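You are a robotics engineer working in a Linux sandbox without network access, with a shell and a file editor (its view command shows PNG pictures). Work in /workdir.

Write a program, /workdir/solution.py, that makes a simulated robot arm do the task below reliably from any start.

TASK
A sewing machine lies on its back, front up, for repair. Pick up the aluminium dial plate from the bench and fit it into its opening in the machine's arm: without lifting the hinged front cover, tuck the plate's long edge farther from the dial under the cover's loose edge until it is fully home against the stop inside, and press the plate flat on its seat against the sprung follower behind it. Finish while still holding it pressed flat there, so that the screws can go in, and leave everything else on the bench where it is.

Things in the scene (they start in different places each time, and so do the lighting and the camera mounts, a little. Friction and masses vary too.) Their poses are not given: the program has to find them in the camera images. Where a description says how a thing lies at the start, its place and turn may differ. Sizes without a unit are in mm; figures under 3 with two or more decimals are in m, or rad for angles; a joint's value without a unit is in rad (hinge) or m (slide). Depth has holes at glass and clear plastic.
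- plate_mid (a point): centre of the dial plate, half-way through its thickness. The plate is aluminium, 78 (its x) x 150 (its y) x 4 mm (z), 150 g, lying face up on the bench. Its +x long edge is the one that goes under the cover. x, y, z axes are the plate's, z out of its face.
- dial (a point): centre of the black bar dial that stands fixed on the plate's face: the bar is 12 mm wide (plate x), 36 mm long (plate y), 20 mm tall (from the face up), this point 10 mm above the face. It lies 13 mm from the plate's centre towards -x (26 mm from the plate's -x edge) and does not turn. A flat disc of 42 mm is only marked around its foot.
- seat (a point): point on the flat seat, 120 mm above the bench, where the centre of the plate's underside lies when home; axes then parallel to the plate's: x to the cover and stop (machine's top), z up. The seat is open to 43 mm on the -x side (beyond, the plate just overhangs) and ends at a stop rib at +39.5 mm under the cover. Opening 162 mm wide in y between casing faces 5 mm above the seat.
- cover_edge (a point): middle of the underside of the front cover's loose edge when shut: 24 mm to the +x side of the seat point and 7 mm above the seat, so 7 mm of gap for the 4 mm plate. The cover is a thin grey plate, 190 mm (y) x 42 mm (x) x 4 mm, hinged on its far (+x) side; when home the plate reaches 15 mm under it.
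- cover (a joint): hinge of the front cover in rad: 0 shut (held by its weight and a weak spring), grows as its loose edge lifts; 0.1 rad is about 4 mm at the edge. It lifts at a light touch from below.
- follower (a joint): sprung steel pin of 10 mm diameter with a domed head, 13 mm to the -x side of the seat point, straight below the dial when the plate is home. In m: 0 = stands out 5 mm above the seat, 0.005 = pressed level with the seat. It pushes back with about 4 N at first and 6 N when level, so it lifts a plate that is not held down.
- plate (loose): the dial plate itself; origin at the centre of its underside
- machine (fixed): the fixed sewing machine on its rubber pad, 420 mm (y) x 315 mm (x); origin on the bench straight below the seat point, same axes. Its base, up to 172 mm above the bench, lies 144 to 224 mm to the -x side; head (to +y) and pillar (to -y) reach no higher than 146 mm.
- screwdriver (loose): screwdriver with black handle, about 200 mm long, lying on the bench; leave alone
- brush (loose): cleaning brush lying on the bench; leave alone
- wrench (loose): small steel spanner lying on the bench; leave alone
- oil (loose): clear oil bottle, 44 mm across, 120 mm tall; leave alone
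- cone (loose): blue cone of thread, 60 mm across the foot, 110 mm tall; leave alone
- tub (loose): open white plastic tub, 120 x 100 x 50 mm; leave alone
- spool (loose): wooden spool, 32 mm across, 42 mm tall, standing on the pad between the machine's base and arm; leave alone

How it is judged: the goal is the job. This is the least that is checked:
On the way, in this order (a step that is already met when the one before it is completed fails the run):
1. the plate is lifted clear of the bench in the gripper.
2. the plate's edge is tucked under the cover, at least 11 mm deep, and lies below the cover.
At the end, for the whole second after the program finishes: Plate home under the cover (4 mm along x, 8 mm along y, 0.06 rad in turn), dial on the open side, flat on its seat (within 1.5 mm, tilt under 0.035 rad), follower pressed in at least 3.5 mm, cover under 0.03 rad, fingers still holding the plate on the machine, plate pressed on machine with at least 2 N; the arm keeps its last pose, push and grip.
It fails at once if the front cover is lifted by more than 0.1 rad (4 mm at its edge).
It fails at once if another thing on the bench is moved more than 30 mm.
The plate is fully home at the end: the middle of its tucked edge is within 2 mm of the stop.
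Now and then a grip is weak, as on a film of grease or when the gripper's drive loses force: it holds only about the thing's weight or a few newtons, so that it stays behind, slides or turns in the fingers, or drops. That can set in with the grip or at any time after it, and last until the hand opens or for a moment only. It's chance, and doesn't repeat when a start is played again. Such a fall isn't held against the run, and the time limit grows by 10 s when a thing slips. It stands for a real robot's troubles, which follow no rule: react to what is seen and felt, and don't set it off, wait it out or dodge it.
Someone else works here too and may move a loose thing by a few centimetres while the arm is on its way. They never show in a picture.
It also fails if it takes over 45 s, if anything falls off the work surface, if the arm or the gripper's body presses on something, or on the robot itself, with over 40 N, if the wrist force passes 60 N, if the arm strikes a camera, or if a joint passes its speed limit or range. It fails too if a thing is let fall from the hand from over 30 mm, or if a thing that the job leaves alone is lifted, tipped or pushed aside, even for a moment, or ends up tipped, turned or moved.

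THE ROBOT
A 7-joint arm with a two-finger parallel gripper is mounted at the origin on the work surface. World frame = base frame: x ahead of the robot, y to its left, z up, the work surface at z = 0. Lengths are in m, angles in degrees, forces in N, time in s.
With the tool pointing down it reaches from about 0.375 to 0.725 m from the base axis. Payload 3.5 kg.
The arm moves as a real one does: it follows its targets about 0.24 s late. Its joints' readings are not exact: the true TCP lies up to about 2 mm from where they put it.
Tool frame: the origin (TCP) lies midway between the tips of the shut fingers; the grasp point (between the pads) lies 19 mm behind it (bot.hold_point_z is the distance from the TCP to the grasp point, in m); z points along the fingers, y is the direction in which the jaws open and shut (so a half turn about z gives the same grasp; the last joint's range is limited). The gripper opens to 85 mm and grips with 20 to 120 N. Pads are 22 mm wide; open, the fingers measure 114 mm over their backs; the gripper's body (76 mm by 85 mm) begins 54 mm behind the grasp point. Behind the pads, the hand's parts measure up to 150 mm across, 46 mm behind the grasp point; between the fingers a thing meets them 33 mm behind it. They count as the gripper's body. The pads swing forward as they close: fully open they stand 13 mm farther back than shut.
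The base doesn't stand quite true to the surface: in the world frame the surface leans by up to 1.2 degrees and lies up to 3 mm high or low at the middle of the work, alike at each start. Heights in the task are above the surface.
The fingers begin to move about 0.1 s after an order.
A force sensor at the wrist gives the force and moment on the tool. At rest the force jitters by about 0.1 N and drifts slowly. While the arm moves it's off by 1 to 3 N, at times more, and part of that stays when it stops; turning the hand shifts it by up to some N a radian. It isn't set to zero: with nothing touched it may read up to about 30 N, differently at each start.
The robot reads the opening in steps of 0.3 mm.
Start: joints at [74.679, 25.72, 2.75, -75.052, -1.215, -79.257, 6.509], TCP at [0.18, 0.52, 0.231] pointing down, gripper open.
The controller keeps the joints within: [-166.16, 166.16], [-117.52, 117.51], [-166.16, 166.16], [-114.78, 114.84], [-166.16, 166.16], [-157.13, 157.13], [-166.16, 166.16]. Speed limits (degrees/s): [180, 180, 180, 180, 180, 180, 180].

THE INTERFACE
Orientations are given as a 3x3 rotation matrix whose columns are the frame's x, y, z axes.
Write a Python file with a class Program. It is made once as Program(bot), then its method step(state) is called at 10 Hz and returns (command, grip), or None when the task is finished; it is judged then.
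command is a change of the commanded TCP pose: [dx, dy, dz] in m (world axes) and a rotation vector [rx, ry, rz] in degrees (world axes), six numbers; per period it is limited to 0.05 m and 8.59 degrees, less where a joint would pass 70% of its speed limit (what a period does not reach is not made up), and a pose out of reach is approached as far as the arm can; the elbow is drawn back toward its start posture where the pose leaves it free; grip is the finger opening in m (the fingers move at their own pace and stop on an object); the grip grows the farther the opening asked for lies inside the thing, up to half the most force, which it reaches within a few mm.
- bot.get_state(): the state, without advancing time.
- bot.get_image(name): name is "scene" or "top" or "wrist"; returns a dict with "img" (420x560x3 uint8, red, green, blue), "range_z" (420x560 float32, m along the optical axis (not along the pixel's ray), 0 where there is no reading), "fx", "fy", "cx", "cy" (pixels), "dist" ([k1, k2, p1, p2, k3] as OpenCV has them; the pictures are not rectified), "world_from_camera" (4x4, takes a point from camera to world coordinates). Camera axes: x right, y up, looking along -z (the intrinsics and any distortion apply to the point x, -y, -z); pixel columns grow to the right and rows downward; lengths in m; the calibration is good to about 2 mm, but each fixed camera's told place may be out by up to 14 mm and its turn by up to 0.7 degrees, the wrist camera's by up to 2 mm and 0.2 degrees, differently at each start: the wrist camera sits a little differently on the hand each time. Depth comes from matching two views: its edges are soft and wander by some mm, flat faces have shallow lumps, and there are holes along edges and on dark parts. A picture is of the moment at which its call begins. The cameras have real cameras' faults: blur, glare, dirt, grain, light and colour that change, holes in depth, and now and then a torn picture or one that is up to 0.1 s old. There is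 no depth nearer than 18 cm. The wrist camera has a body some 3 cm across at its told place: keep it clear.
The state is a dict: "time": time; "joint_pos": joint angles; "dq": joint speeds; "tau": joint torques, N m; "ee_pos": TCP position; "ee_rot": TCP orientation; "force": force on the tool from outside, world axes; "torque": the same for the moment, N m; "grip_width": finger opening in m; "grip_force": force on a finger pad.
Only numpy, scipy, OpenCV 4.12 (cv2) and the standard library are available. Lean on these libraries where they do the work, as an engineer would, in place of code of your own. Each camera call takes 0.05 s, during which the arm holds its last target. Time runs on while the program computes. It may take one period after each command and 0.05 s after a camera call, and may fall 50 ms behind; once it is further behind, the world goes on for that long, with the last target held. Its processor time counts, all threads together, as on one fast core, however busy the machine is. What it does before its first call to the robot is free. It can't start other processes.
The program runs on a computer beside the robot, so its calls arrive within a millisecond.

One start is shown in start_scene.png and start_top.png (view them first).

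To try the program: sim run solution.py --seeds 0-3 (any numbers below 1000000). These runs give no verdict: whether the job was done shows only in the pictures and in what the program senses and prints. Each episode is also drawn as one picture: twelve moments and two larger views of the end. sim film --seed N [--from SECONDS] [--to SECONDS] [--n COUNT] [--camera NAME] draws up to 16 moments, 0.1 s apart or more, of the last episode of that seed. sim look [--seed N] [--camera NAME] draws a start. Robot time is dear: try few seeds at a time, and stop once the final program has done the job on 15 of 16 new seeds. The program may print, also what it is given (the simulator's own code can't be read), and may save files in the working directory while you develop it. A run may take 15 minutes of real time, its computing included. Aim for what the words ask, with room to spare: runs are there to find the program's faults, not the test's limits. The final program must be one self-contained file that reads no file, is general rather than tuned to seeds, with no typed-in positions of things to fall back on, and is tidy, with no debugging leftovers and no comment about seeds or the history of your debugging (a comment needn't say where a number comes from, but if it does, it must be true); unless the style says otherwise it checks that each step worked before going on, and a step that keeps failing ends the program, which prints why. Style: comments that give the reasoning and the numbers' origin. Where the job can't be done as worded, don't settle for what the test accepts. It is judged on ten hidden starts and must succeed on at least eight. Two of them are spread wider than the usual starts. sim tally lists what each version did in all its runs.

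View /workdir/start_scene.png

View /workdir/start_top.png

```bash
cd /workdir; ls -la; sim --help; sim run --help; sim look --help; sim film --help; nproc; python3 -V
```

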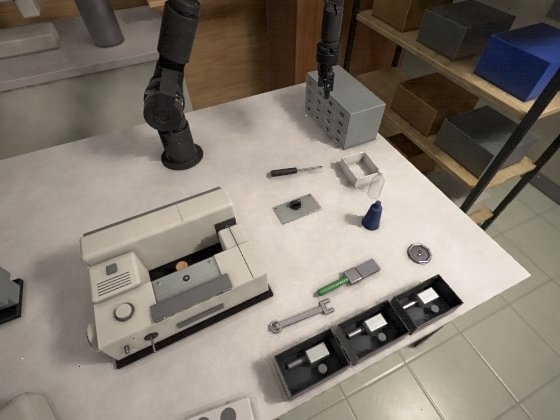

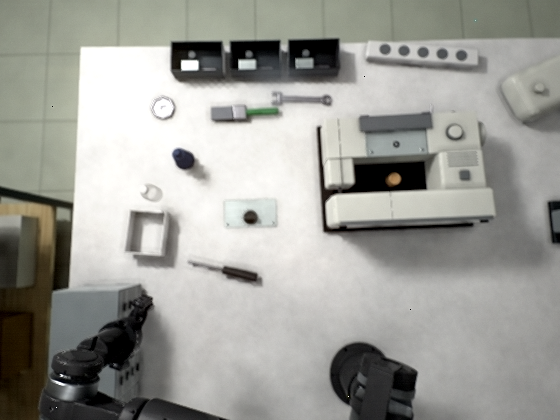

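```text
total 628
drwxr-xr-x  3 agent agent   4096 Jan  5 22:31 .
drwxr-xr-x 23 root  root    4096 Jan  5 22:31 ..
drwxr-xr-x  2 agent agent   4096 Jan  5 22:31 pics
-rw-r--r--  1 agent agent 335334 Jan  1  1970 start_scene.png
-rw-r--r--  1 agent agent 290926 Jan  1  1970 start_top.png
usage: sim [-h] {run,look,film,tally} ...

positional arguments:
  {run,look,film,tally}

options:
  -h, --help            show this help message and exit
usage: sim run [-h] [--seeds SEEDS] [--film] program

positional arguments:
  program

options:
  -h, --help     show this help message and exit
  --seeds SEEDS
  --film
usage: sim look [-h] [--seed SEED] [--camera CAMERA]

options:
  -h, --help       show this help message and exit
  --seed SEED
  --camera CAMERA
usage: sim film [-h] [--seed SEED] [--from START] [--to STOP] [--n N]
                [--camera CAMERA]

options:
  -h, --help       show this help message and exit
  --seed SEED
  --from START
  --to STOP
  --n N
  --camera CAMERA
4
Python 3.13.15
```

```bash
cd /workdir; sim look --seed 1; sim look --seed 2 --camera top; sim look --seed 3 --camera wrist; ls pics; sim tally; python3 -c "import cv2,scipy,matplotlib"
```

```bash
cd /workdir; mkdir -p d; cat > grab.py <<'E'
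import numpy as np, pickle, time
class Program:
    def __init__(s,bot):
        s.bot=bot
    def step(s,st):
        d={n:s.bot.get_image(n) for n in ("top","scene","wrist")}
        d['st']=st
        print(st, s.bot.hold_point_z, [a for a in dir(s.bot) if a[0]!='_'])
        for n in ("top","scene","wrist"):
            print(n,{k:v for k,v in d[n].items() if k not in('img','range_z')})
        pickle.dump(d,open('d/start_%d.pkl'%(int(d['top']['img'].sum())%100000),'wb'))
        print('id',int(d['top']['img'].sum())%100000)
        return None
E
sim run grab.py --seeds 0-7 > grab.log; head -60 grab.log; grep -E '^ *id|seed' grab.log; ls d pics
```

```text
picture: /workdir/pics/look_1.png
picture: /workdir/pics/look_2.png
picture: /workdir/pics/look_3.png
look_1.png
look_2.png
look_3.png
no runs yet
Traceback (most recent call last):
  File "<string>", line 1, in <module>
    import cv2,scipy,matplotlib
ModuleNotFoundError: No module named 'matplotlib'
```

```text
seed 0: ran (1.45 s)
  peaks (forces smoothed over 0.04 s; joint_speed as a share of its limit): {'wrist_N': 0.11, 'joint_speed': 0.0}
  printed:
    {'time': 0.0, 'joint_pos': array([ 74.79392077,  25.72225686,   2.89325281, -75.05594633,
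            -1.20908088, -79.11544036,   6.55820615]), 'dq': array([-0.23369556, -0.09093959, -0.16713282,  0.03367353,  0.0553651 ,
            0.24418852,  0.0201323 ]), 'tau': array([-2.48843239e-01, -4.04398701e+01, -2.32378516e+00,  1.76318541e+01,
           -1.60389593e+00, -1.72630558e-02,  5.97205204e-02]), 'ee_pos': array([0.17815806, 0.52132401, 0.23111914]), 'ee_rot': array([[ 3.24452960e-01,  9.45901620e-01, -6.34600507e-04],
           [ 9.45899156e-01, -3.24450373e-01,  2.59652425e-03],
           [ 2.25016012e-03, -1.44271806e-03, -9.99996428e-01]]), 'force': array([  6.84813192,  13.12793258, -21.98710617]), 'torque': array([ 0.32682986, -0.40751579, -0.14340682]), 'grip_force': 0.0, 'grip_width': 0.085273} 0.0187 ['PlanningError', 'get_image', 'get_state', 'hold_point_z']
    top {'fx': 426.3875, 'fy': 426.3875, 'cx': 272.7625, 'cy': 183.51250000000002, 'dist': array([ 0.16, -0.22,  0.  ,  0.  ,  0.  ]), 'world_from_camera': array([[-0.01301534,  0.98835387, -0.15161537,  0.3338401 ],
           [-0.99988414, -0.01406139, -0.00582922,  0.18676418],
           [-0.00789325,  0.15152194,  0.98842238,  1.22967869],
           [ 0.        ,  0.        ,  0.        ,  1.        ]])}
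    scene {'fx': 305.08333333333337, 'fy': 305.08333333333337, 'cx': 279.7916666666667, 'cy': 209.79166666666666, 'dist': array([0., 0., 0., 0., 0.]), 'world_from_camera': array([[ 0.4096347 , -0.71629489,  0.564908  ,  1.01852566],
           [ 0.91215459,  0.31267116, -0.2649731 , -0.0402039 ],
           [ 0.01316844,  0.6238256 ,  0.78145263,  0.83476485],
           [ 0.        ,  0.        ,  0.        ,  1.        ]])}
    wrist {'fx': 530.0749999999999, 'fy': 530.0749999999999, 'cx': 275.3, 'cy': 219.9125, 'dist': array([0.0078, 0.    , 0.    , 0.    , 0.    ]), 'world_from_camera': array([[ 0.94591362,  0.30951516,  0.09719979,  0.22375165],
           [-0.32441022,  0.90458957,  0.27654243,  0.58492699],
           [-0.00233184, -0.29311786,  0.95607347,  0.37378356],
           [ 0.        ,  0.        ,  0.        ,  1.        ]])}
    id 7438
seed 1: ran (1.45 s)
  peaks (forces smoothed over 0.04 s; joint_speed as a share of its limit): {'wrist_N': 0.11, 'joint_speed': 0.0}
  printed:
    {'time': 0.0, 'joint_pos': array([ 74.79448072,  25.72277002,   2.89247192, -75.05650369,
            -1.2089227 , -79.11395928,   6.55709938]), 'dq': array([-0.20910009, -0.02847591,  0.15376279,  0.17917909,  0.07647801,
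            0.11651886,  0.0683193 ]), 'tau': array([-2.40544397e-01, -4.03781189e+01, -2.29409908e+00,  1.77053620e+01,
           -1.54888869e+00,  6.45375667e-03,  5.87536617e-02]), 'ee_pos': array([0.17815922, 0.52132713, 0.23111117]), 'ee_rot': array([[ 3.24437363e-01,  9.45906972e-01, -6.30465728e-04],
           [ 9.45904489e-01, -3.24434777e-01,  2.60267033e-03],
           [ 2.25733900e-03, -1.44076386e-03, -9.99996414e-01]]), 'force': array([  1.9455243 , -12.53960894,  -5.67033013]), 'torque': array([-0.1377546 ,  0.03684583, -0.14513809]), 'grip_force': 0.0, 'grip_width': 0.085273} 0.0187 ['PlanningError', 'get_image', 'get_state', 'hold_point_z']
    top {'fx': 426.3875, 'fy': 426.3875, 'cx': 272.7625, 'cy': 183.51250000000002, 'dist': array([ 0.16, -0.22,  0.  ,  0.  ,  0.  ]), 'world_from_camera': array([[-0.01970618,  0.98677078, -0.16091955,  0.30650923],
           [-0.99963654, -0.02240759, -0.01498971,  0.20022113],
           [-0.01839722,  0.16056568,  0.98685369,  1.24463762],
           [ 0.        ,  0.        ,  0.        ,  1.        ]])}
    scene {'fx': 305.08333333333337, 'fy': 305.08333333333337, 'cx': 279.7916666666667, 'cy': 209.79166666666666, 'dist': array([0., 0., 0., 0., 0.]), 'world_from_camera': array([[ 0.44424378, -0.68787352,  0.57400129,  1.02456426],
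           [ 0.89574846,  0.32901622, -0.29896994, -0.0588595 ],
           [ 0.01679777,  0.64697631,  0.76232505,  0.78852754],
           [ 0.        ,  0.        ,  0.        ,  1.        ]])}
    wrist {'fx': 530.0749999999999, 'fy': 530.0749999999999, 'cx': 275.3, 'cy': 219.9125, 'dist': array([0.0078, 0.    , 0.    , 0.    , 0.    ]), 'world_from_camera': array([[ 0.94591362,  0.30951516,  0.09719979,  0.2237514 ],
           [-0.32441022,  0.90458957,  0.27654243,  0.58492696],
           [-0.00233184, -0.29311786,  0.95607347,  0.3737808 ],
           [ 0.        ,  0.        ,  0.        ,  1.        ]])}
    id 92334
seed 2: ran (1.45 s)
  peaks (forces smoothed over 0.04 s; joint_speed as a share of its limit): {'wrist_N': 0.11, 'joint_speed': 0.0}
  printed:
    {'time': 0.0, 'joint_pos': array([ 74.7952344 ,  25.72278918,   2.89283205, -75.05599854,
            -1.20953191, -79.11351006,   6.55747255]), 'dq': array([ 0.03934774,  0.03863194,  0.07295983, -0.08894606,  0.05571485,
            0.0306979 ,  0.01632751]), 'tau': array([-2.49957256e-01, -4.04347995e+01, -2.38639123e+00,  1.76311805e+01,
           -1.58697851e+00, -1.30720853e-02, -7.07323703e-03]), 'ee_pos': array([0.17815412, 0.52133606, 0.2311145 ]), 'ee_rot': array([[ 3.24424016e-01,  9.45911557e-01, -6.19433184e-04],
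           [ 9.45909025e-01, -3.24421433e-01,  2.61707443e-03],
           [ 2.27456355e-03, -1.43496923e-03, -9.99996384e-01]]), 'force': array([ -0.51232268,  -4.75833687, -18.87522515]), 'torque': array([ 0.15857496,  0.26330255, -0.07199066]), 'grip_force': 0.0, 'grip_width': 0.085273} 0.0187 ['PlanningError', 'get_image', 'get_state', 'hold_point_z']
    top {'fx': 426.3875, 'fy': 426.3875, 'cx': 272.7625, 'cy': 183.51250000000002, 'dist': array([ 0.16, -0.22,  0.  ,  0.  ,  0.  ]), 'world_from_camera': array([[ 0.01322982,  0.98708911, -0.15962475,  0.32501847],
           [-0.99978375,  0.01562001,  0.01372835,  0.21322032],
           [ 0.01604445,  0.15940861,  0.9870823 ,  1.25891794],
           [ 0.        ,  0.        ,  0.        ,  1.        ]])}
    scene {'fx': 305.08333333333337, 'fy': 305.08333333333337, 'cx': 279.7916666666667, 'cy': 209.79166666666666, 'dist': array([0., 0., 0., 0., 0.]), 'world_from_camera': array([[ 3.94618841e-01, -7.17808738e-01,  5.73608390e-01,
             1.03516686e+00],
           [ 9.18844348e-01,  3.08970062e-01, -2.45484347e-01,
seed 0: ran (1.45 s)
    id 7438
seed 1: ran (1.45 s)
    id 92334
seed 2: ran (1.45 s)
    id 30161
seed 3: ran (1.45 s)
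    id 74268
seed 4: ran (1.45 s)
    id 72300
seed 5: ran (1.45 s)
    id 83806
seed 6: ran (1.45 s)
    id 24922
seed 7: ran (1.45 s)
    id 62098
d:
start_24922.pkl
start_30161.pkl
start_62098.pkl
start_72300.pkl
start_74268.pkl
start_7438.pkl
start_83806.pkl
start_92334.pkl

pics:
look_1.png
look_2.png
look_3.png
```

```bash
cd /workdir; i=0; for id in 7438 92334 30161 74268 72300 83806 24922 62098; do mv d/start_$id.pkl d/s$i.pkl; i=$((i+1)); done
cat > v.py <<'E'
import pickle,numpy as np,cv2
D=[pickle.load(open(f'd/s{i}.pkl','rb')) for i in range(8)]
for n in ('top','scene'):
    im=[d[n]['img'][...,::-1] for d in D]+[D[0]['wrist']['img'][...,::-1]]
    cv2.imwrite(f'pics/all_{n}.png',np.vstack([np.hstack(im[i:i+3]) for i in (0,3,6)]))
def cloud(c):
    v,u=np.mgrid[:420,:560]
    K=np.array([[c['fx'],0,c['cx']],[0,c['fy'],c['cy']],[0,0,1]])
    p=cv2.undistortPoints(np.stack([u,v],-1).reshape(-1,1,2).astype(np.float32),K,c['dist']).reshape(420,560,2)
    z=c['range_z'];P=np.stack([p[...,0]*z,-p[...,1]*z,-z],-1)
    T=c['world_from_camera'];return P@T[:3,:3].T+T[:3,3]
im=[]
for d,n in [(d,'top') for d in D[:5]]+[(D[0],'scene')]:
    P=cloud(d[n]);h=cv2.applyColorMap(np.clip((P[...,2]+.02)/.2*255,0,255).astype(np.uint8),cv2.COLORMAP_TURBO);h[d[n]['range_z']==0]=0;im.append(h)
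cv2.imwrite('pics/h.png',np.vstack([np.hstack(im[i:i+3]) for i in (0,3)]))
st=D[0]['st'];T=np.eye(4);T[:3,:3]=st['ee_rot'];T[:3,3]=st['ee_pos'];print(np.linalg.inv(T)@D[0]['wrist']['world_from_camera'])
E
python3 v.py
```

View /workdir/pics/all_top.png

View /workdir/pics/h.png

View /workdir/pics/look_1.png

```text
[[ 3.98708514e-05  9.55414057e-01  2.95269330e-01  7.52760025e-02]
 [ 9.99999604e-01 -3.00650546e-04  8.37794165e-04  2.22852118e-02]
 [ 8.89213208e-04  2.95269180e-01 -9.55413691e-01 -1.42527695e-01]
 [ 0.00000000e+00  0.00000000e+00  0.00000000e+00  1.00000000e+00]]
```

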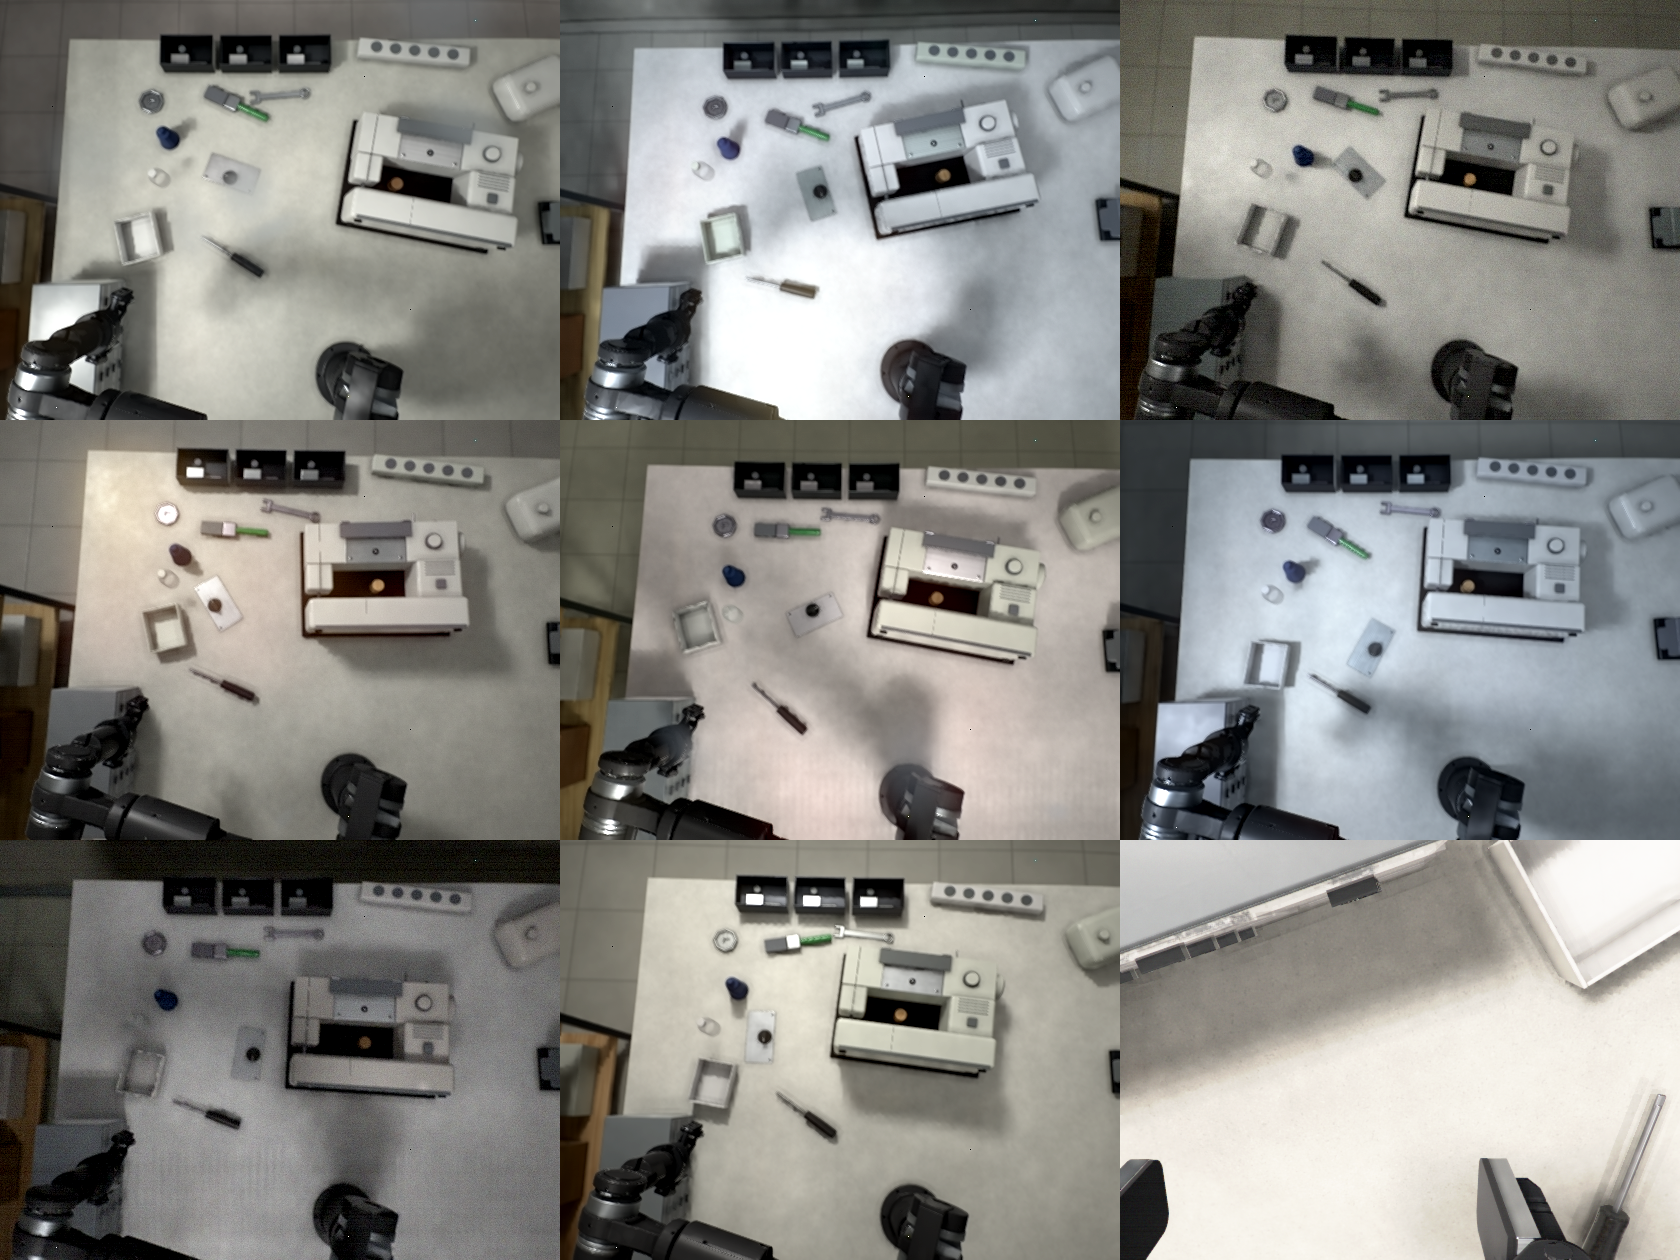

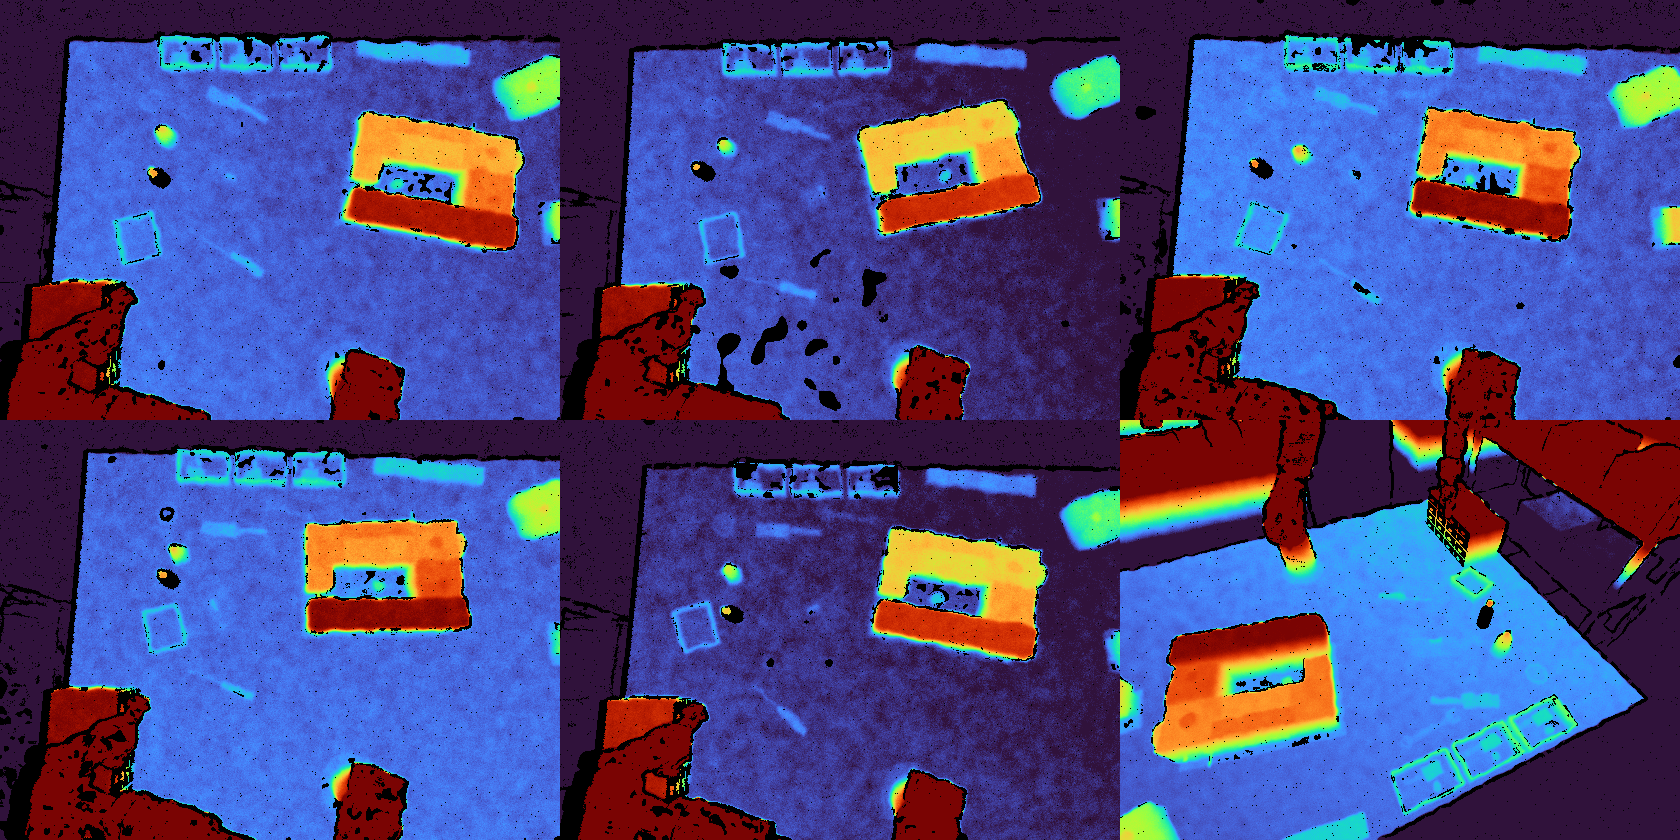

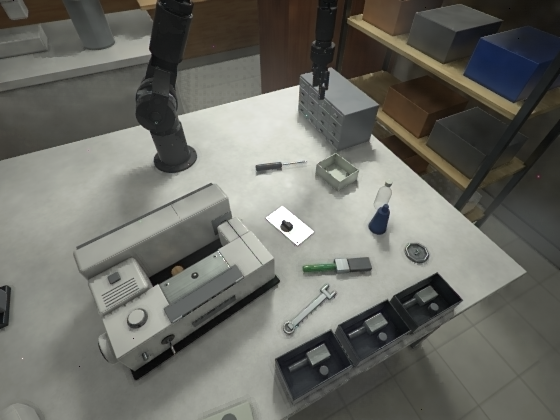

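```bash
cd /workdir; cat > lib0.py <<'E'
import numpy as np, cv2
from scipy.spatial.transform import Rotation as Rot
class View:
    def __init__(s,c):
        s.img=c['img'];s.depth=c['range_z'];s.T=np.array(c['world_from_camera']);s.dist=np.array(c['dist'],float)
        s.K=np.array([[c['fx'],0,c['cx']],[0,c['fy'],c['cy']],[0,0,1]])
    def project(s,P):
        q=(P-s.T[:3,3])@s.T[:3,:3]
        z=np.maximum(-q[...,2],1e-3);x=q[...,0]/z;y=-q[...,1]/z
        r=np.minimum(x*x+y*y,.8);k=1+r*(s.dist[0]+r*(s.dist[1]+r*s.dist[4]))
        return np.stack([x*k*s.K[0,0]+s.K[0,2],y*k*s.K[1,1]+s.K[1,2]],-1)
    def cloud(s,step=1):
        v,u=np.mgrid[:420:step,:560:step];z=s.depth[::step,::step];ok=z>0
        p=cv2.undistortPoints(np.stack([u[ok],v[ok]],-1)[:,None].astype(np.float32),s.K,s.dist)[:,0];z=z[ok]
        return np.stack([p[:,0]*z,-p[:,1]*z,-z],-1)@s.T[:3,:3].T+s.T[:3,3]
    def ortho(s,F,xs,ys):
        X,Y=np.meshgrid(xs,ys);P=np.stack([X,Y,0*X],-1)@F[:3,:3].T+F[:3,3]
        return cv2.remap(s.img,s.project(P).astype(np.float32),None,cv2.INTER_LINEAR)
def plane(P):
    k=abs(P[:,2])<.04
    A=np.c_[P[:,:2],np.ones(len(P))]
    for t in(.015,.008,.005,.004):
        c=np.linalg.lstsq(A[k],P[k,2],rcond=None)[0];k=abs(A@c-P[:,2])<t
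    return c
def base(v):
    P=v.cloud();c=plane(P[::7]);h=P[:,2]-P[:,:2]@c[:2]-c[2]
    Q=P[(h>.158)&(h<.185)&(P[:,0]>.15)&(P[:,1]<.35)]
    m=np.zeros((400,400),np.uint8);ij=((Q[:,:2]+[0,1])/.005).astype(int).clip(0,399);m[ij[:,1],ij[:,0]]=1
    m=cv2.morphologyEx(m,cv2.MORPH_OPEN,np.ones((3,3)))
    n,l,stt,_=cv2.connectedComponentsWithStats(m);b=1+stt[1:,4].argmax();Q=Q[l[ij[:,1],ij[:,0]]==b][:,:2]
    mu=Q.mean(0);e=np.linalg.svd(Q-mu,full_matrices=False)[2][1];e*=np.sign(e[0])
    return mu,np.arctan2(e[1],e[0]),c,cv2.minAreaRect(Q.astype(np.float32))[1],P,h
def frame(p,yaw):
    F=np.eye(4);F[:3,:3]=Rot.from_euler('z',yaw).as_matrix();F[:3,3]=p;return F
E
cat > v.py <<'E'
from lib0 import *
import pickle
D=[pickle.load(open(f'd/s{i}.pkl','rb')) for i in range(8)]
acc=[];H=np.zeros((150,125));N=H.copy()
for d in D:
    v=View(d['top']);mu,yaw,c,sz,P,h=base(v);print(mu,np.degrees(yaw),c,sz,plane(View(d['scene']).cloud(3)))
    F=frame([*mu,mu@c[:2]+c[2]+.122],yaw)
    acc.append(v.ortho(F,np.arange(-.1,.3995,.001),np.arange(-.3,.2995,.001)).astype(float))
    q=(P-F[:3,3])@F[:3,:3];ij=np.floor((q[:,:2]+[.1,.3])/.004).astype(int);k=(ij>=0).all(1)&(ij<[125,150]).all(1)
    np.add.at(H,(ij[k,1],ij[k,0]),h[k]);np.add.at(N,(ij[k,1],ij[k,0]),1)
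H/=N+1e-9
cv2.imwrite('pics/a.png',np.hstack([np.mean(acc,0)[...,::-1],cv2.resize(cv2.applyColorMap((H.clip(0,.19)/.19*255).astype(np.uint8),cv2.COLORMAP_TURBO),(500,600))]))
np.set_printoptions(linewidth=200);print((H[15:140:4,10:100:4]*1000).astype(int))
E
python3 v.py
```

View /workdir/pics/a.png

```text
[ 0.40704359 -0.19925037] -11.419129662294075 [-0.00701738  0.011175    0.00199097] (0.39313915371894836, 0.0834515169262886) [-0.01155272  0.01772521  0.01700673]
[ 0.43064047 -0.1022534 ] 10.480106081990673 [-0.00775475  0.02004045 -0.0096303 ] (0.07990366220474243, 0.3954567015171051) [-0.00198155  0.01557378 -0.00432454]
[ 0.44059643 -0.05560501] -9.193024552159706 [0.00033086 0.01174696 0.00441101] (0.391893208026886, 0.08642690628767014) [-0.00341308  0.02073459 -0.00742762]
[ 0.45615836 -0.07575026] 2.3601108111402582 [-0.00645496  0.00172344  0.0078079 ] (0.08033396303653717, 0.3923235833644867) [-0.00170263  0.00571403 -0.00794598]
[ 0.42636967 -0.09661373] -9.85640759514973 [-0.00803586  0.01014661 -0.01132668] (0.39320147037506104, 0.08407396078109741) [-0.01018096  0.00991286  0.00740458]
[ 0.45352864 -0.08030416] -5.551520738133742 [-0.00490396  0.00975113 -0.00307415] (0.3912216126918793, 0.07916499674320221) [-0.00870236  0.0043445   0.00636452]
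[ 0.37248206 -0.06024209] -2.447723660587022 [-0.0026953   0.00054852  0.00609034] (0.3948076367378235, 0.08017151802778244) [ 0.00101895  0.0107355  -0.00734845]
[0.44004079 0.01134353] -5.404065535813346 [ 0.00447562  0.00854758 -0.00564167] (0.394184947013855, 0.08265051245689392) [-0.0105743   0.01299755  0.00476612]
[[  0   0  18   0   0  68   0  41  30  44   0  59  61  33  55  72  81   0  70  41   0  35  13]
 [  0   6  68 116   0   0   0   0   0   0  82  87   0   0  84 103 105 101  79   0   0   0  14]
 [  0   9 127 124 137 138   0 108 114 125 110 105   0   0 113 116 118 114 108 102   0  23   5]
 [ -2  25 165 167 166 168 153 139 136 135 138 138 137 127 124 123 124 124 123 119  91  35   8]
 [  0  77 170 170 171 172 162 141 139 139 139 139 139 127 125 124 125 124 124 119  84  32   9]
 [  0  50 171 171 170 171 165 142 143 142 139 140 139 128 125 125 127 125 124 121  86  33   6]
 [  0  33 171 171 171 170 163 140 145 143 138 140 140 127 125 130 135 127 125 121   0   0   9]
 [  0  39 173 172 170 172 160 139 142 140 140 141 140 128 124 130 134 126 124 115  79  48  18]
 [ -1  48 172 172 173 172 159 139 139 139 139 139 140 131 123 124 124 123 124 117  85  43  23]
 [  0  62 170 172 172 172 159 132 117 136 138 139 132 127 124 124 124 124 124 116  94   0  15]
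 [  0  30 171 171 171 170 159 101  22  12  12  11  12 123 123 124 125 127 127 126 106   0  23]
 [  0  48 172 172 172 171 151   9  24  11  12  11  11 120 119 118 119 130 130 128 102   0  14]
 [ -1  31 171 171 170 171 156  15  14  12  14  10  11 119 119 119 119 128 131 126  94   0   9]
 [  0  25 171 171 171 172 156  23  23  18  16  12  12 119 121 120 120 128 131 127  92   0  20]
 [  1  25 171 173 171 173 156  62  20  29  18  11  11 111 120 119 120 127 130 124  88  34  13]
 [  0  17 173 171 171 172 157   0  25  21  26  12  14 109 120 118 121 127 130 126  98  47  18]
 [  1  25 172 173 172 172 157   0  27  17  24  13  13 117 119 119 119 128 130 127  93   0   6]
 [  0  30 171 171 170 173 155  33  21  30  22  12   9 119 119 119 119 128 131 126  95   0  11]
 [  0  18 172 170 171 172 157  32  19  20  19  11  11 111 120 119 120 127 130 127  98   0  15]
 [  0  17 172 172 171 172 158 116  25  31  22  13  11 116 121 119 120 127 130 125  93   0  16]
 [  0  14 171 171 171 171 156  19  22  24  13  13  11  97 119 119 119 127 131 126 102   0  21]
 [ -1  11 171 172 172 170 158  63  16  10  11  12  14  96 123 123 123 129 130 129 105   0  19]
 [  0  15 170 172 171 169 157  66  37  16  29  17  20 111 123 124 123 125 125 123 102  24  38]
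 [  0  19 171 173 172 171 160 114  47 100  98 102 104 121 124 124 124 125 124 123  86   0   1]
 [ -1  25 172 171 172 171 167   0  82 120 122 122 121 124 125 124 126 124 124 122  94  59  11]
 [  0  45 172 173 172 171 162  88  93 121 121 122 122 124 125 125 125 126 124 121  93   0   6]
 [ -2  52 173 171 171 171 161  82  73 122 122 122 121 123 124 124 124 124 123 121 100   0   6]
 [ -1  16 140 163 162 160 121  20  39  98 106 109 106 107 119 103 111 112 106  94  61  15  10]
 [ -1   6   6   5   8  10   8   4   6   7   6   7   7   7   5   5   6   5   5  10   8   0   1]
 [  0  -1   0  -1   0   0   0   2   2   0   0   1   1   1   0   0   0   0   0   0   0  -1   0]
 [  0   0   0   0  -1   0   0   0   0   0   0   0   0   0   0   1   1   1   0   1   0  -1   0]
 [  0   0   0   0   0  -1  -1  -1   0   0   0   0   0  -2   0   1   0  -1   0   0   0   0   0]]
[ WARN:0@0.714] global loadsave.cpp:1063 imwrite_ Unsupported depth image for selected encoder is fallbacked to CV_8U.
```

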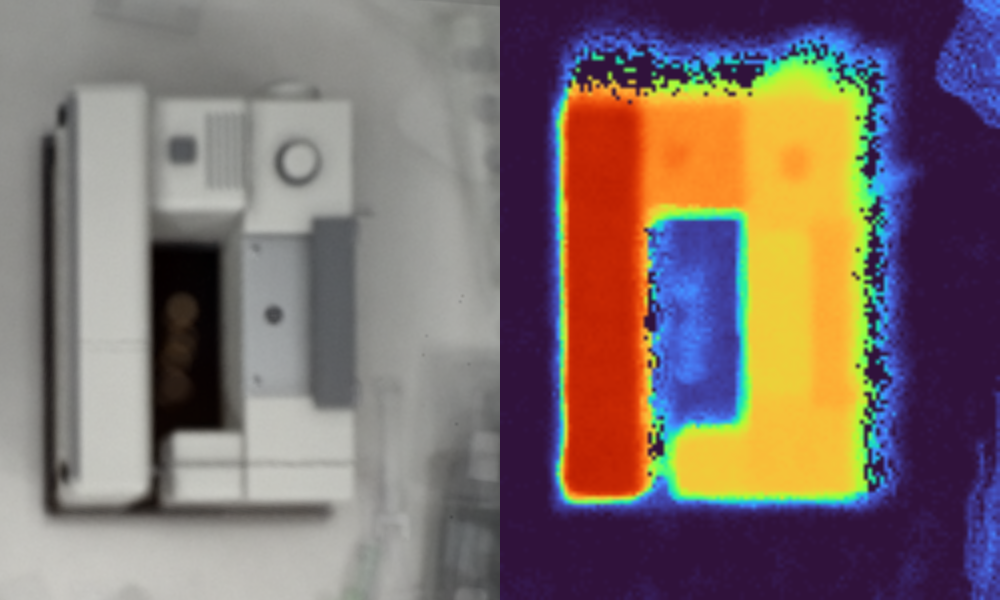

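```bash
cd /workdir; cat >> lib0.py <<'E'
def field(img,soft=.03):
    g=np.log(img.astype(np.float32)+15);g=cv2.GaussianBlur(g,(0,0),.8)
    gx=cv2.Sobel(g,-1,1,0,scale=1/8);gy=cv2.Sobel(g,-1,0,1,scale=1/8)
    a,b,m=(gx*gx-gy*gy).mean(2),(2*gx*gy).mean(2),(gx*gx+gy*gy).mean(2)
    return np.dstack([a,b])/(m+soft**2)[...,None]
def seg(a,b,st=.003):
    a,b=np.array(a),np.array(b);L=np.linalg.norm(b-a);n=int(L/st)+1
    return np.c_[np.linspace(a,b,n),np.tile((b-a)/L,(n,1))]
def circ(c,r,n):
    t=np.arange(n)*2*np.pi/n;return np.c_[c[0]+r*np.cos(t),c[1]+r*np.sin(t),c[2]+0*t,-np.sin(t),np.cos(t),0*t]
PL=np.vstack([seg((s*.039,-.072,.004),(s*.039,.072,.004)) for s in(-1,1)]+[seg((-.036,s*.075,.004),(.036,s*.075,.004),.002) for s in(-1,1)]+[circ((-.013,0,.004),.021,70)])
def search(f,model,yaws,res):
    r=int(np.linalg.norm(model[:,:2],axis=1).max()/res)+2;out=[]
    for y in yaws:
        R=Rot.from_euler('z',y).as_matrix();p=np.rint(model[:,:3]@R.T/res).astype(int)+r;t=model[:,3:]@R.T
        T=np.zeros((2*r+1,2*r+1,2),np.float32);np.add.at(T,(p[:,1],p[:,0]),np.c_[t[:,1]**2-t[:,0]**2,-2*t[:,0]*t[:,1]]/len(p))
        out.append(cv2.matchTemplate(f,T,cv2.TM_CCORR))
    S=np.array(out);k,j,i=np.unravel_index(S.argmax(),S.shape);M=S.max(0);b=M[j,i];M[max(0,j-20):j+20,max(0,i-20):i+20]=0
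    return b,M.max(),(i+r)*res,(j+r)*res,yaws[k]
def benchframe(c,h=0):
    n=np.array([-c[0],-c[1],1]);n/=np.linalg.norm(n);F=np.eye(4);F[:3,:3]=Rot.from_rotvec(np.cross([0,0,1],n)).as_matrix();F[2,3]=c[2]+h;return F
def plate(v,soft=.015):
    F=benchframe(plane(v.cloud(3)),.004)
    o=v.ortho(F,np.arange(.1,.85,.003),np.arange(-.7,.7,.003))
    b,b2,x,y,yaw=search(field(o,soft),PL,np.radians(np.arange(0,360,5)),.003)
    return b,b2,x+.1,y-.7,yaw
E
cat > v.py <<'E'
from lib0 import *
import pickle,time
cv2.setNumThreads(1)
for i in range(8):
    d=pickle.load(open(f'd/s{i}.pkl','rb'))
    for n in('top','scene'):
        t=time.time();print(i,n,np.round(plate(View(d[n])),3),time.time()-t,np.round(plate(View(d[n]),.008)[:2],3))
E
python3 v.py
cat lib0.py > ex.py; cat >> ex.py <<'E'
import pickle
def down(y): return Rot.from_euler('z',y).as_matrix()@np.diag([1.,-1,-1])
class Program:
    def __init__(s,bot): s.bot=bot;s.g=s.run();s.log=[]
    def step(s,st):
        s.st=st;return next(s.g,None)
    def go(s,p,yaw,T):
        n=int(T*10);p=np.array(p);u=np.diff((1-np.cos(np.linspace(0,np.pi,n+1)))/2)
        for k in u: yield np.r_[(p-s.p)*k,0,0,np.degrees(yaw-s.y)*k],.085
        s.p,s.y=p,yaw
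        for i in range(7):
            yield np.zeros(6),.085
            print(np.round((s.st['ee_pos']-p)*1000,2),np.round(Rot.from_matrix(s.st['ee_rot']@down(yaw).T).as_rotvec(degrees=True),2),s.st['force'].round(1))
        print(s.st['time'],p,np.degrees(yaw),s.st['joint_pos'].round())
        s.log.append((s.bot.get_image('wrist'),s.st))
    def run(s):
        s.p=s.st['ee_pos'];s.y=np.arctan2(s.st['ee_rot'][1,0],s.st['ee_rot'][0,0])
        v=View(s.bot.get_image('top'));_,_,x,y,py=plate(v);mu,my=base(v)[:2]
        seat=frame([*mu,0],my)@[.186,.015,.12,1]
        yield from s.go([x,y,.2],s.y,1.6)
        yield from s.go([x,y,.14],s.y,.8)
        yield from s.go([x,y,.22],s.y,.8)
        yield from s.go(seat[:3]+[0,0,.15],my+np.pi/2,1.6)
        yield from s.go(seat[:3]+[0,0,.15],my-np.pi/2,3)
        pickle.dump((s.log,(x,y,py),(seat,my)),open('d/w_%d.pkl'%(x*1000),'wb'))
E
sim run ex.py --seeds 0-2; ls d
```

```text
0 top [0.642 0.626 0.556 0.314 5.934] 0.4320068359375 [0.701 0.638]
0 scene [0.791 0.576 0.538 0.314 5.934] 0.41034793853759766 [0.882 0.6  ]
1 top [0.911 0.77  0.484 0.269 1.833] 0.4055931568145752 [0.936 0.771]
1 scene [0.912 0.649 0.499 0.248 1.833] 0.40465784072875977 [0.92 0.66]
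2 top [0.857 0.68  0.559 0.299 5.498] 0.4603111743927002 [0.881 0.681]
2 scene [0.887 0.62  0.541 0.308 5.498] 0.4629669189453125 [0.909 0.631]
3 top [ 0.777  0.761  0.568 -0.091  0.   ] 0.46964263916015625 [0.808 0.783]
3 scene [0.891 0.688 0.493 0.386 5.323] 0.4670581817626953 [0.902 0.706]
4 top [0.671 0.656 0.49  0.272 3.578] 0.46491575241088867 [0.759 0.675]
4 scene [0.672 0.519 0.478 0.275 3.578] 0.461773157119751 [0.728 0.521]
5 top [0.747 0.627 0.379 0.263 1.047] 0.4389221668243408 [0.832 0.643]
5 scene [0.755 0.622 0.385 0.254 1.047] 0.455364465713501 [0.789 0.635]
6 top [0.678 0.662 0.43  0.26  1.396] 0.4404127597808838 [0.736 0.697]
6 scene [0.861 0.514 0.43  0.266 1.484] 0.4289834499359131 [0.897 0.551]
7 top [0.677 0.591 0.466 0.425 1.571] 0.43112850189208984 [0.767 0.622]
7 scene [0.873 0.676 0.466 0.437 1.571] 0.4437112808227539 [0.899 0.698]
seed 0: ran (13.37 s, 0.47 s of it while the program computed)
  peaks (forces smoothed over 0.04 s; joint_speed as a share of its limit): {'wrist_N': 1.4, 'joint_speed': 0.46}
  printed:
    [-7.86  1.78  2.96] [ 0.04 -0.21 -0.53] [  6.7  12.5 -21.9]
    [-1.89 -0.99  1.86] [ 0.04 -0.14 -0.42] [  7.2  13.4 -22. ]
    [ 0.44 -1.5   1.16] [ 0.04 -0.08 -0.29] [  6.8  13.2 -22.6]
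    [ 1.24 -1.35  0.76] [ 0.03 -0.05 -0.2 ] [  6.6  12.9 -22.3]
    [ 1.2  -0.63  0.51] [ 0.02 -0.03 -0.07] [  7.1  12.9 -22.3]
    [0.57 0.94 0.37] [ 0.03 -0.01  0.08] [  6.6  14.2 -22.8]
    [1.27 0.19 0.29] [ 0.02 -0.03  0.  ] [  6.7  13.1 -22.1]
    2.825 [0.556 0.314 0.2  ] 71.06751420116458 [ 33.  40.   3. -57.  -2. -83. -36.]
    [ 1.83 -1.27  6.61] [ 0.01  0.04 -0.16] [  6.9  12.8 -22.1]
    [ 2.1  -1.83  3.04] [-0.02  0.01 -0.21] [  7.   13.3 -22.1]
    [ 2.4  -2.33  1.55] [-0.04 -0.03 -0.25] [  6.6  13.1 -22.1]
    [ 2.3  -2.08  0.84] [-0.02 -0.03 -0.23] [  6.7  13.4 -21.8]
    [ 2.2 -1.9  0.4] [-0.01 -0.01 -0.21] [  6.7  13.4 -22. ]
    [ 2.12 -1.82  0.1 ] [-0.02  0.   -0.2 ] [  7.   13.4 -21.9]
    [ 2.06 -1.77 -0.15] [-0.02  0.02 -0.2 ] [  6.7  13.4 -22.2]
    4.375 [0.556 0.314 0.14 ] 71.06751420116458 [ 32.  41.   4. -64.  -3. -75. -35.]
    [ 2.3  -1.52 -8.73] [ 0.01 -0.02 -0.19] [  6.7  13.4 -22.8]
    [ 2.18 -1.59 -3.8 ] [ 0.01 -0.01 -0.19] [  6.6  13.1 -22.1]
    [ 2.06 -1.65 -1.66] [-0.01  0.01 -0.19] [  6.8  12.8 -21.9]
    [ 2.   -1.69 -0.73] [-0.01  0.02 -0.19] [  6.6  13.3 -22.3]
    [ 2.  -1.7 -0.3] [-0.01  0.02 -0.19] [  7.   12.9 -22.2]
    [ 2.01 -1.69 -0.09] [-0.01  0.01 -0.19] [  6.8  13.1 -22.4]
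    [ 2.05 -1.67  0.06] [-0.    0.01 -0.19] [  7.   13.1 -22.2]
    5.925 [0.556 0.314 0.22 ] 71.06751420116458 [ 31.  39.   7. -55.  -4. -86. -35.]
    [-0.76 17.76  0.17] [-0.12 -0.17 -0.91] [  5.3  12.5 -22.3]
    [-0.09  9.1   0.56] [-0.08 -0.13 -0.65] [  6.4  13.2 -22.1]
    [0.72 6.26 0.33] [-0.03 -0.09 -0.41] [  6.6  13.5 -21.8]
    [1.26 5.46 0.08] [-0.01 -0.05 -0.26] [  6.2  13.1 -22.2]
    [ 1.65  5.51 -0.1 ] [-0.   -0.03 -0.16] [  6.5  13.6 -22.1]
    [ 2.14  6.35 -0.23] [-0.   -0.02 -0.03] [  6.1  13.5 -22. ]
    [ 2.65  7.16 -0.34] [ 0.02 -0.03  0.07] [  6.4  13.4 -22. ]
    8.275 [ 0.59233152 -0.22137244  0.27      ] 78.58087033770593 [-17.  38.   5. -50.  -3. -93. -92.]
    [ 1.72  4.48 -1.6 ] [0.03 0.14 5.85] [  6.6   5.4 -23.1]
    [ 1.45  4.63 -1.69] [0.05 0.19 4.93] [  6.    6.1 -22.5]
    [ 1.51  4.58 -1.25] [0.04 0.13 4.52] [  6.    6.1 -21.8]
    [ 1.53  4.55 -0.87] [0.02 0.08 4.35] [  6.4   6.  -21.8]
    [ 1.55  4.54 -0.65] [0.02 0.04 4.28] [  6.3   6.1 -22. ]
    [ 1.57  4.53 -0.53] [0.01 0.02 4.26] [  6.4   6.  -22.1]
    [ 1.59  4.52 -0.46] [0.01 0.01 4.25] [  6.5   6.  -22.3]
    12.025 [ 0.59233152 -0.22137244  0.27      ] -101.41912966229407 [-13.  40.  -6. -47.   4. -93.  80.]
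seed 1: ran (13.37 s, 0.47 s of it while the program computed)
  peaks (forces smoothed over 0.04 s; joint_speed as a share of its limit): {'wrist_N': 0.98, 'joint_speed': 0.47}
  printed:
    [-5.9   3.22  2.63] [ 0.05 -0.2  -0.55] [  4.  -12.1  -5.8]
    [-1.35  0.05  1.53] [ 0.09 -0.1  -0.43] [  2.2 -12.4  -5.6]
    [ 0.62 -1.    0.92] [ 0.07 -0.05 -0.3 ] [  2.2 -12.3  -5.7]
    [ 1.34 -1.21  0.57] [ 0.05 -0.03 -0.21] [  1.9 -12.   -5.7]
    [ 1.38 -0.75  0.39] [ 0.03 -0.02 -0.09] [  2.  -12.   -5.6]
    [0.95 0.6  0.24] [ 0.03 -0.01  0.07] [  1.6 -12.2  -5.7]
    [1.54 0.09 0.1 ] [ 0.01 -0.01  0.  ] [  2.  -12.3  -5.7]
    2.825 [0.484 0.269 0.2  ] 71.06845862223638 [ 36.  29.  -3. -76.   1. -75. -37.]
    [ 2.02 -1.69  6.7 ] [-0.01  0.02 -0.2 ] [  2.3 -11.7  -6.2]
    [ 2.04 -1.69  3.06] [-0.01  0.01 -0.19] [  1.8 -12.1  -6.2]
    [ 2.1  -1.67  1.45] [ 0.  -0.  -0.2] [  1.8 -12.2  -5.9]
    [ 2.11 -1.65  0.77] [ 0.   -0.01 -0.19] [  2.  -12.1  -5.8]
    [ 2.1  -1.66  0.38] [ 0.   -0.   -0.19] [  2.1 -12.2  -5.7]
    [ 2.05 -1.69  0.09] [-0.01  0.01 -0.19] [  2.1 -12.2  -5.8]
    [ 2.01 -1.71 -0.16] [-0.02  0.03 -0.19] [  2.  -12.1  -5.6]
    4.375 [0.484 0.269 0.14 ] 71.06845862223638 [ 35.  31.  -1. -82.   1. -67. -37.]
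    [ 2.3  -1.53 -8.71] [ 0.02 -0.03 -0.19] [  1.5 -12.4  -4.9]
    [ 2.18 -1.61 -3.78] [ 0.01 -0.02 -0.19] [  2.1 -12.7  -5.9]
    [ 2.05 -1.66 -1.63] [-0.    0.01 -0.19] [  2.4 -12.5  -5.4]
    [ 2.   -1.69 -0.69] [-0.01  0.02 -0.19] [  1.8 -12.3  -5.7]
    [ 1.99 -1.7  -0.27] [-0.01  0.02 -0.19] [  1.9 -12.3  -5.7]
    [ 2.01 -1.7  -0.06] [-0.01  0.01 -0.19] [  2.  -12.6  -5.6]
    [ 2.07 -1.66  0.11] [-0.    0.   -0.19] [  1.7 -12.3  -5.8]
    5.925 [0.484 0.269 0.22 ] 71.06845862223638 [ 34.  27.   1. -75.  -0. -78. -36.]
    [-2.45  5.39  0.69] [-0.06 -0.17 -1.51] [  3.2 -13.1  -5.5]
    [-0.18  0.33  1.08] [-0.04 -0.13 -0.89] [  3. -12.  -5.]
    [ 0.98 -1.09  0.87] [-0.01 -0.08 -0.51] [  3.  -11.4  -5.8]
    [ 1.56 -1.27  0.64] [-0.   -0.04 -0.31] [  3.2 -11.6  -5.5]
    [ 1.91 -0.52  0.46] [-0.   -0.02 -0.14] [  2.6 -11.2  -5.3]
    [2.18 1.11 0.32] [ 0.02 -0.01  0.04] [  3.2 -10.4  -5.4]
    [2.19 0.13 0.28] [-0.   -0.01 -0.02] [  2.5 -11.4  -5.5]
    8.275 [ 0.61080923 -0.05367132  0.27      ] 100.48010608199067 [ -3.  35.   6. -55.  -4. -91. -98.]
    [ 2.72 -1.67 -0.92] [-0.02  0.1   5.86] [-1.1 -9.8 -6.1]
    [ 2.34 -1.55 -1.04] [-0.01  0.16  4.94] [ -1.3 -10.1  -5.9]
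    [ 2.19 -1.62 -0.64] [-0.01  0.12  4.52] [-1.6 -9.9 -5.8]
    [ 2.12 -1.66 -0.26] [-0.    0.07  4.35] [ -1.6 -10.   -5.8]
    [ 2.06 -1.68 -0.03] [0.   0.04 4.28] [-1.6 -9.8 -5.9]
    [ 2.04 -1.7   0.09] [0.   0.02 4.26] [-1.5 -9.9 -5.8]
    [ 2.04 -1.7   0.13] [0.   0.01 4.25] [ -1.4 -10.   -5.9]
    12.025 [ 0.61080923 -0.05367132  0.27      ] -79.51989391800933 [  3.  38.  -8. -51.   5. -91.  73.]
seed 2: ran (13.38 s, 0.48 s of it while the program computed)
  peaks (forces smoothed over 0.04 s; joint_speed as a share of its limit): {'wrist_N': 1.04, 'joint_speed': 0.47}; upsets: ['plate was moved 19 mm at 3.3 s']
  printed:
    [-8.06  2.32  2.94] [ 0.04 -0.21 -0.53] [ -0.3  -4.7 -19.3]
    [-2.03 -0.71  1.83] [ 0.04 -0.13 -0.41] [ -0.   -4.9 -18.9]
    [ 0.37 -1.35  1.13] [ 0.04 -0.08 -0.29] [ -0.5  -5.  -18.9]
    [ 1.22 -1.29  0.74] [ 0.03 -0.05 -0.2 ] [ -0.4  -4.9 -19.2]
    [ 1.23 -0.62  0.51] [ 0.02 -0.03 -0.07] [ -0.2  -5.4 -19. ]
    [0.67 0.91 0.37] [ 0.03 -0.01  0.08] [ -0.1  -4.1 -19.2]
    [1.32 0.23 0.27] [ 0.02 -0.03  0.  ] [ -0.6  -4.8 -19.1]
    2.8333 [0.559 0.299 0.2  ] 71.06926635396539 [ 32.  39.   3. -58.  -2. -83. -37.]
    [ 2.02 -1.71  6.66] [-0.02  0.02 -0.2 ] [ -1.   -4.3 -18.6]
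    [ 2.17 -1.97  3.08] [-0.03  0.   -0.22] [ -0.5  -4.7 -18.5]
    [ 2.16 -1.84  1.47] [-0.01 -0.01 -0.21] [ -0.1  -4.7 -18.8]
    [ 2.15 -1.76  0.79] [-0.   -0.01 -0.2 ] [ -0.   -5.3 -18.7]
    [ 2.12 -1.73  0.38] [-0.  -0.  -0.2] [ -0.6  -5.1 -18.4]
    [ 2.07 -1.74  0.07] [-0.01  0.01 -0.2 ] [ -0.   -4.9 -18.4]
    [ 2.02 -1.73 -0.19] [-0.02  0.03 -0.2 ] [ -0.   -5.  -18.4]
    4.3833 [0.559 0.299 0.14 ] 71.06926635396539 [ 31.  41.   4. -65.  -3. -75. -37.]
    [ 2.31 -1.54 -8.7 ] [ 0.01 -0.03 -0.19] [ -0.4  -4.9 -19.1]
    [ 2.18 -1.6  -3.8 ] [ 0.01 -0.01 -0.19] [ -0.7  -4.5 -18.4]
    [ 2.06 -1.68 -1.65] [-0.01  0.01 -0.19] [ -0.9  -4.8 -18.8]
    [ 2.   -1.69 -0.72] [-0.01  0.02 -0.19] [ -0.6  -4.9 -18.8]
    [ 2.   -1.7  -0.29] [-0.01  0.02 -0.19] [ -0.3  -5.1 -18.8]
    [ 2.01 -1.69 -0.06] [-0.01  0.01 -0.19] [ -0.4  -5.  -18.6]
    [ 2.07 -1.68  0.08] [-0.   0.  -0.2] [ -0.6  -5.1 -18.8]
    5.9333 [0.559 0.299 0.22 ] 71.06926635396539 [ 30.  38.   6. -57.  -4. -85. -36.]
    [-0.7   6.62  0.44] [-0.05 -0.15 -0.88] [ -0.1  -6.2 -18.5]
    [0.64 1.35 0.63] [-0.02 -0.1  -0.56] [ -1.1  -4.8 -19.3]
    [ 1.38 -0.4   0.52] [ 0.   -0.05 -0.35] [ -0.6  -5.3 -18.9]
    [ 1.76 -0.81  0.39] [ 0.01 -0.03 -0.23] [ -0.4  -5.  -18.8]
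    [ 2.02 -0.29  0.3 ] [ 0.   -0.01 -0.11] [ -0.5  -4.6 -18.4]
    [2.29 1.2  0.23] [ 0.02 -0.01  0.05] [ -0.4  -4.4 -18.6]
    [2.33 0.33 0.22] [ 0.   -0.01  0.  ] [ -0.7  -4.9 -18.8]
    8.2833 [ 0.62660381 -0.07051323  0.27      ] 80.80697544784029 [ -5.  37.   7. -50.  -4. -93. -80.]
    [ 2.58 -1.75 -0.89] [-0.01  0.09  5.85] [ -1.8  -4.  -18.7]
    [ 2.27 -1.62 -1.16] [-0.    0.16  4.93] [ -1.9  -4.5 -19.2]
    [ 2.13 -1.65 -0.71] [-0.    0.12  4.52] [ -2.1  -4.1 -19.3]
    [ 2.07 -1.68 -0.31] [0.   0.07 4.34] [ -1.9  -4.4 -19. ]
    [ 2.05 -1.7  -0.06] [0.   0.04 4.28] [ -1.7  -4.6 -18.7]
    [ 2.04 -1.69  0.06] [0.01 0.02 4.26] [ -1.7  -4.4 -18.7]
    [ 2.03 -1.7   0.12] [0.   0.01 4.25] [ -1.6  -4.5 -18.7]
    12.0333 [ 0.62660381 -0.07051323  0.27      ] -99.19302455215971 [  1.  40.  -6. -46.   4. -93.  91.]
seed 0 drawn, picture: /workdir/pics/film_11_0.png
seed 1 drawn, picture: /workdir/pics/film_11_1.png
seed 2 drawn, picture: /workdir/pics/film_11_2.png
3 run
s0.pkl
s1.pkl
s2.pkl
s3.pkl
s4.pkl
s5.pkl
s6.pkl
s7.pkl
w_484.pkl
w_556.pkl
w_559.pkl
```

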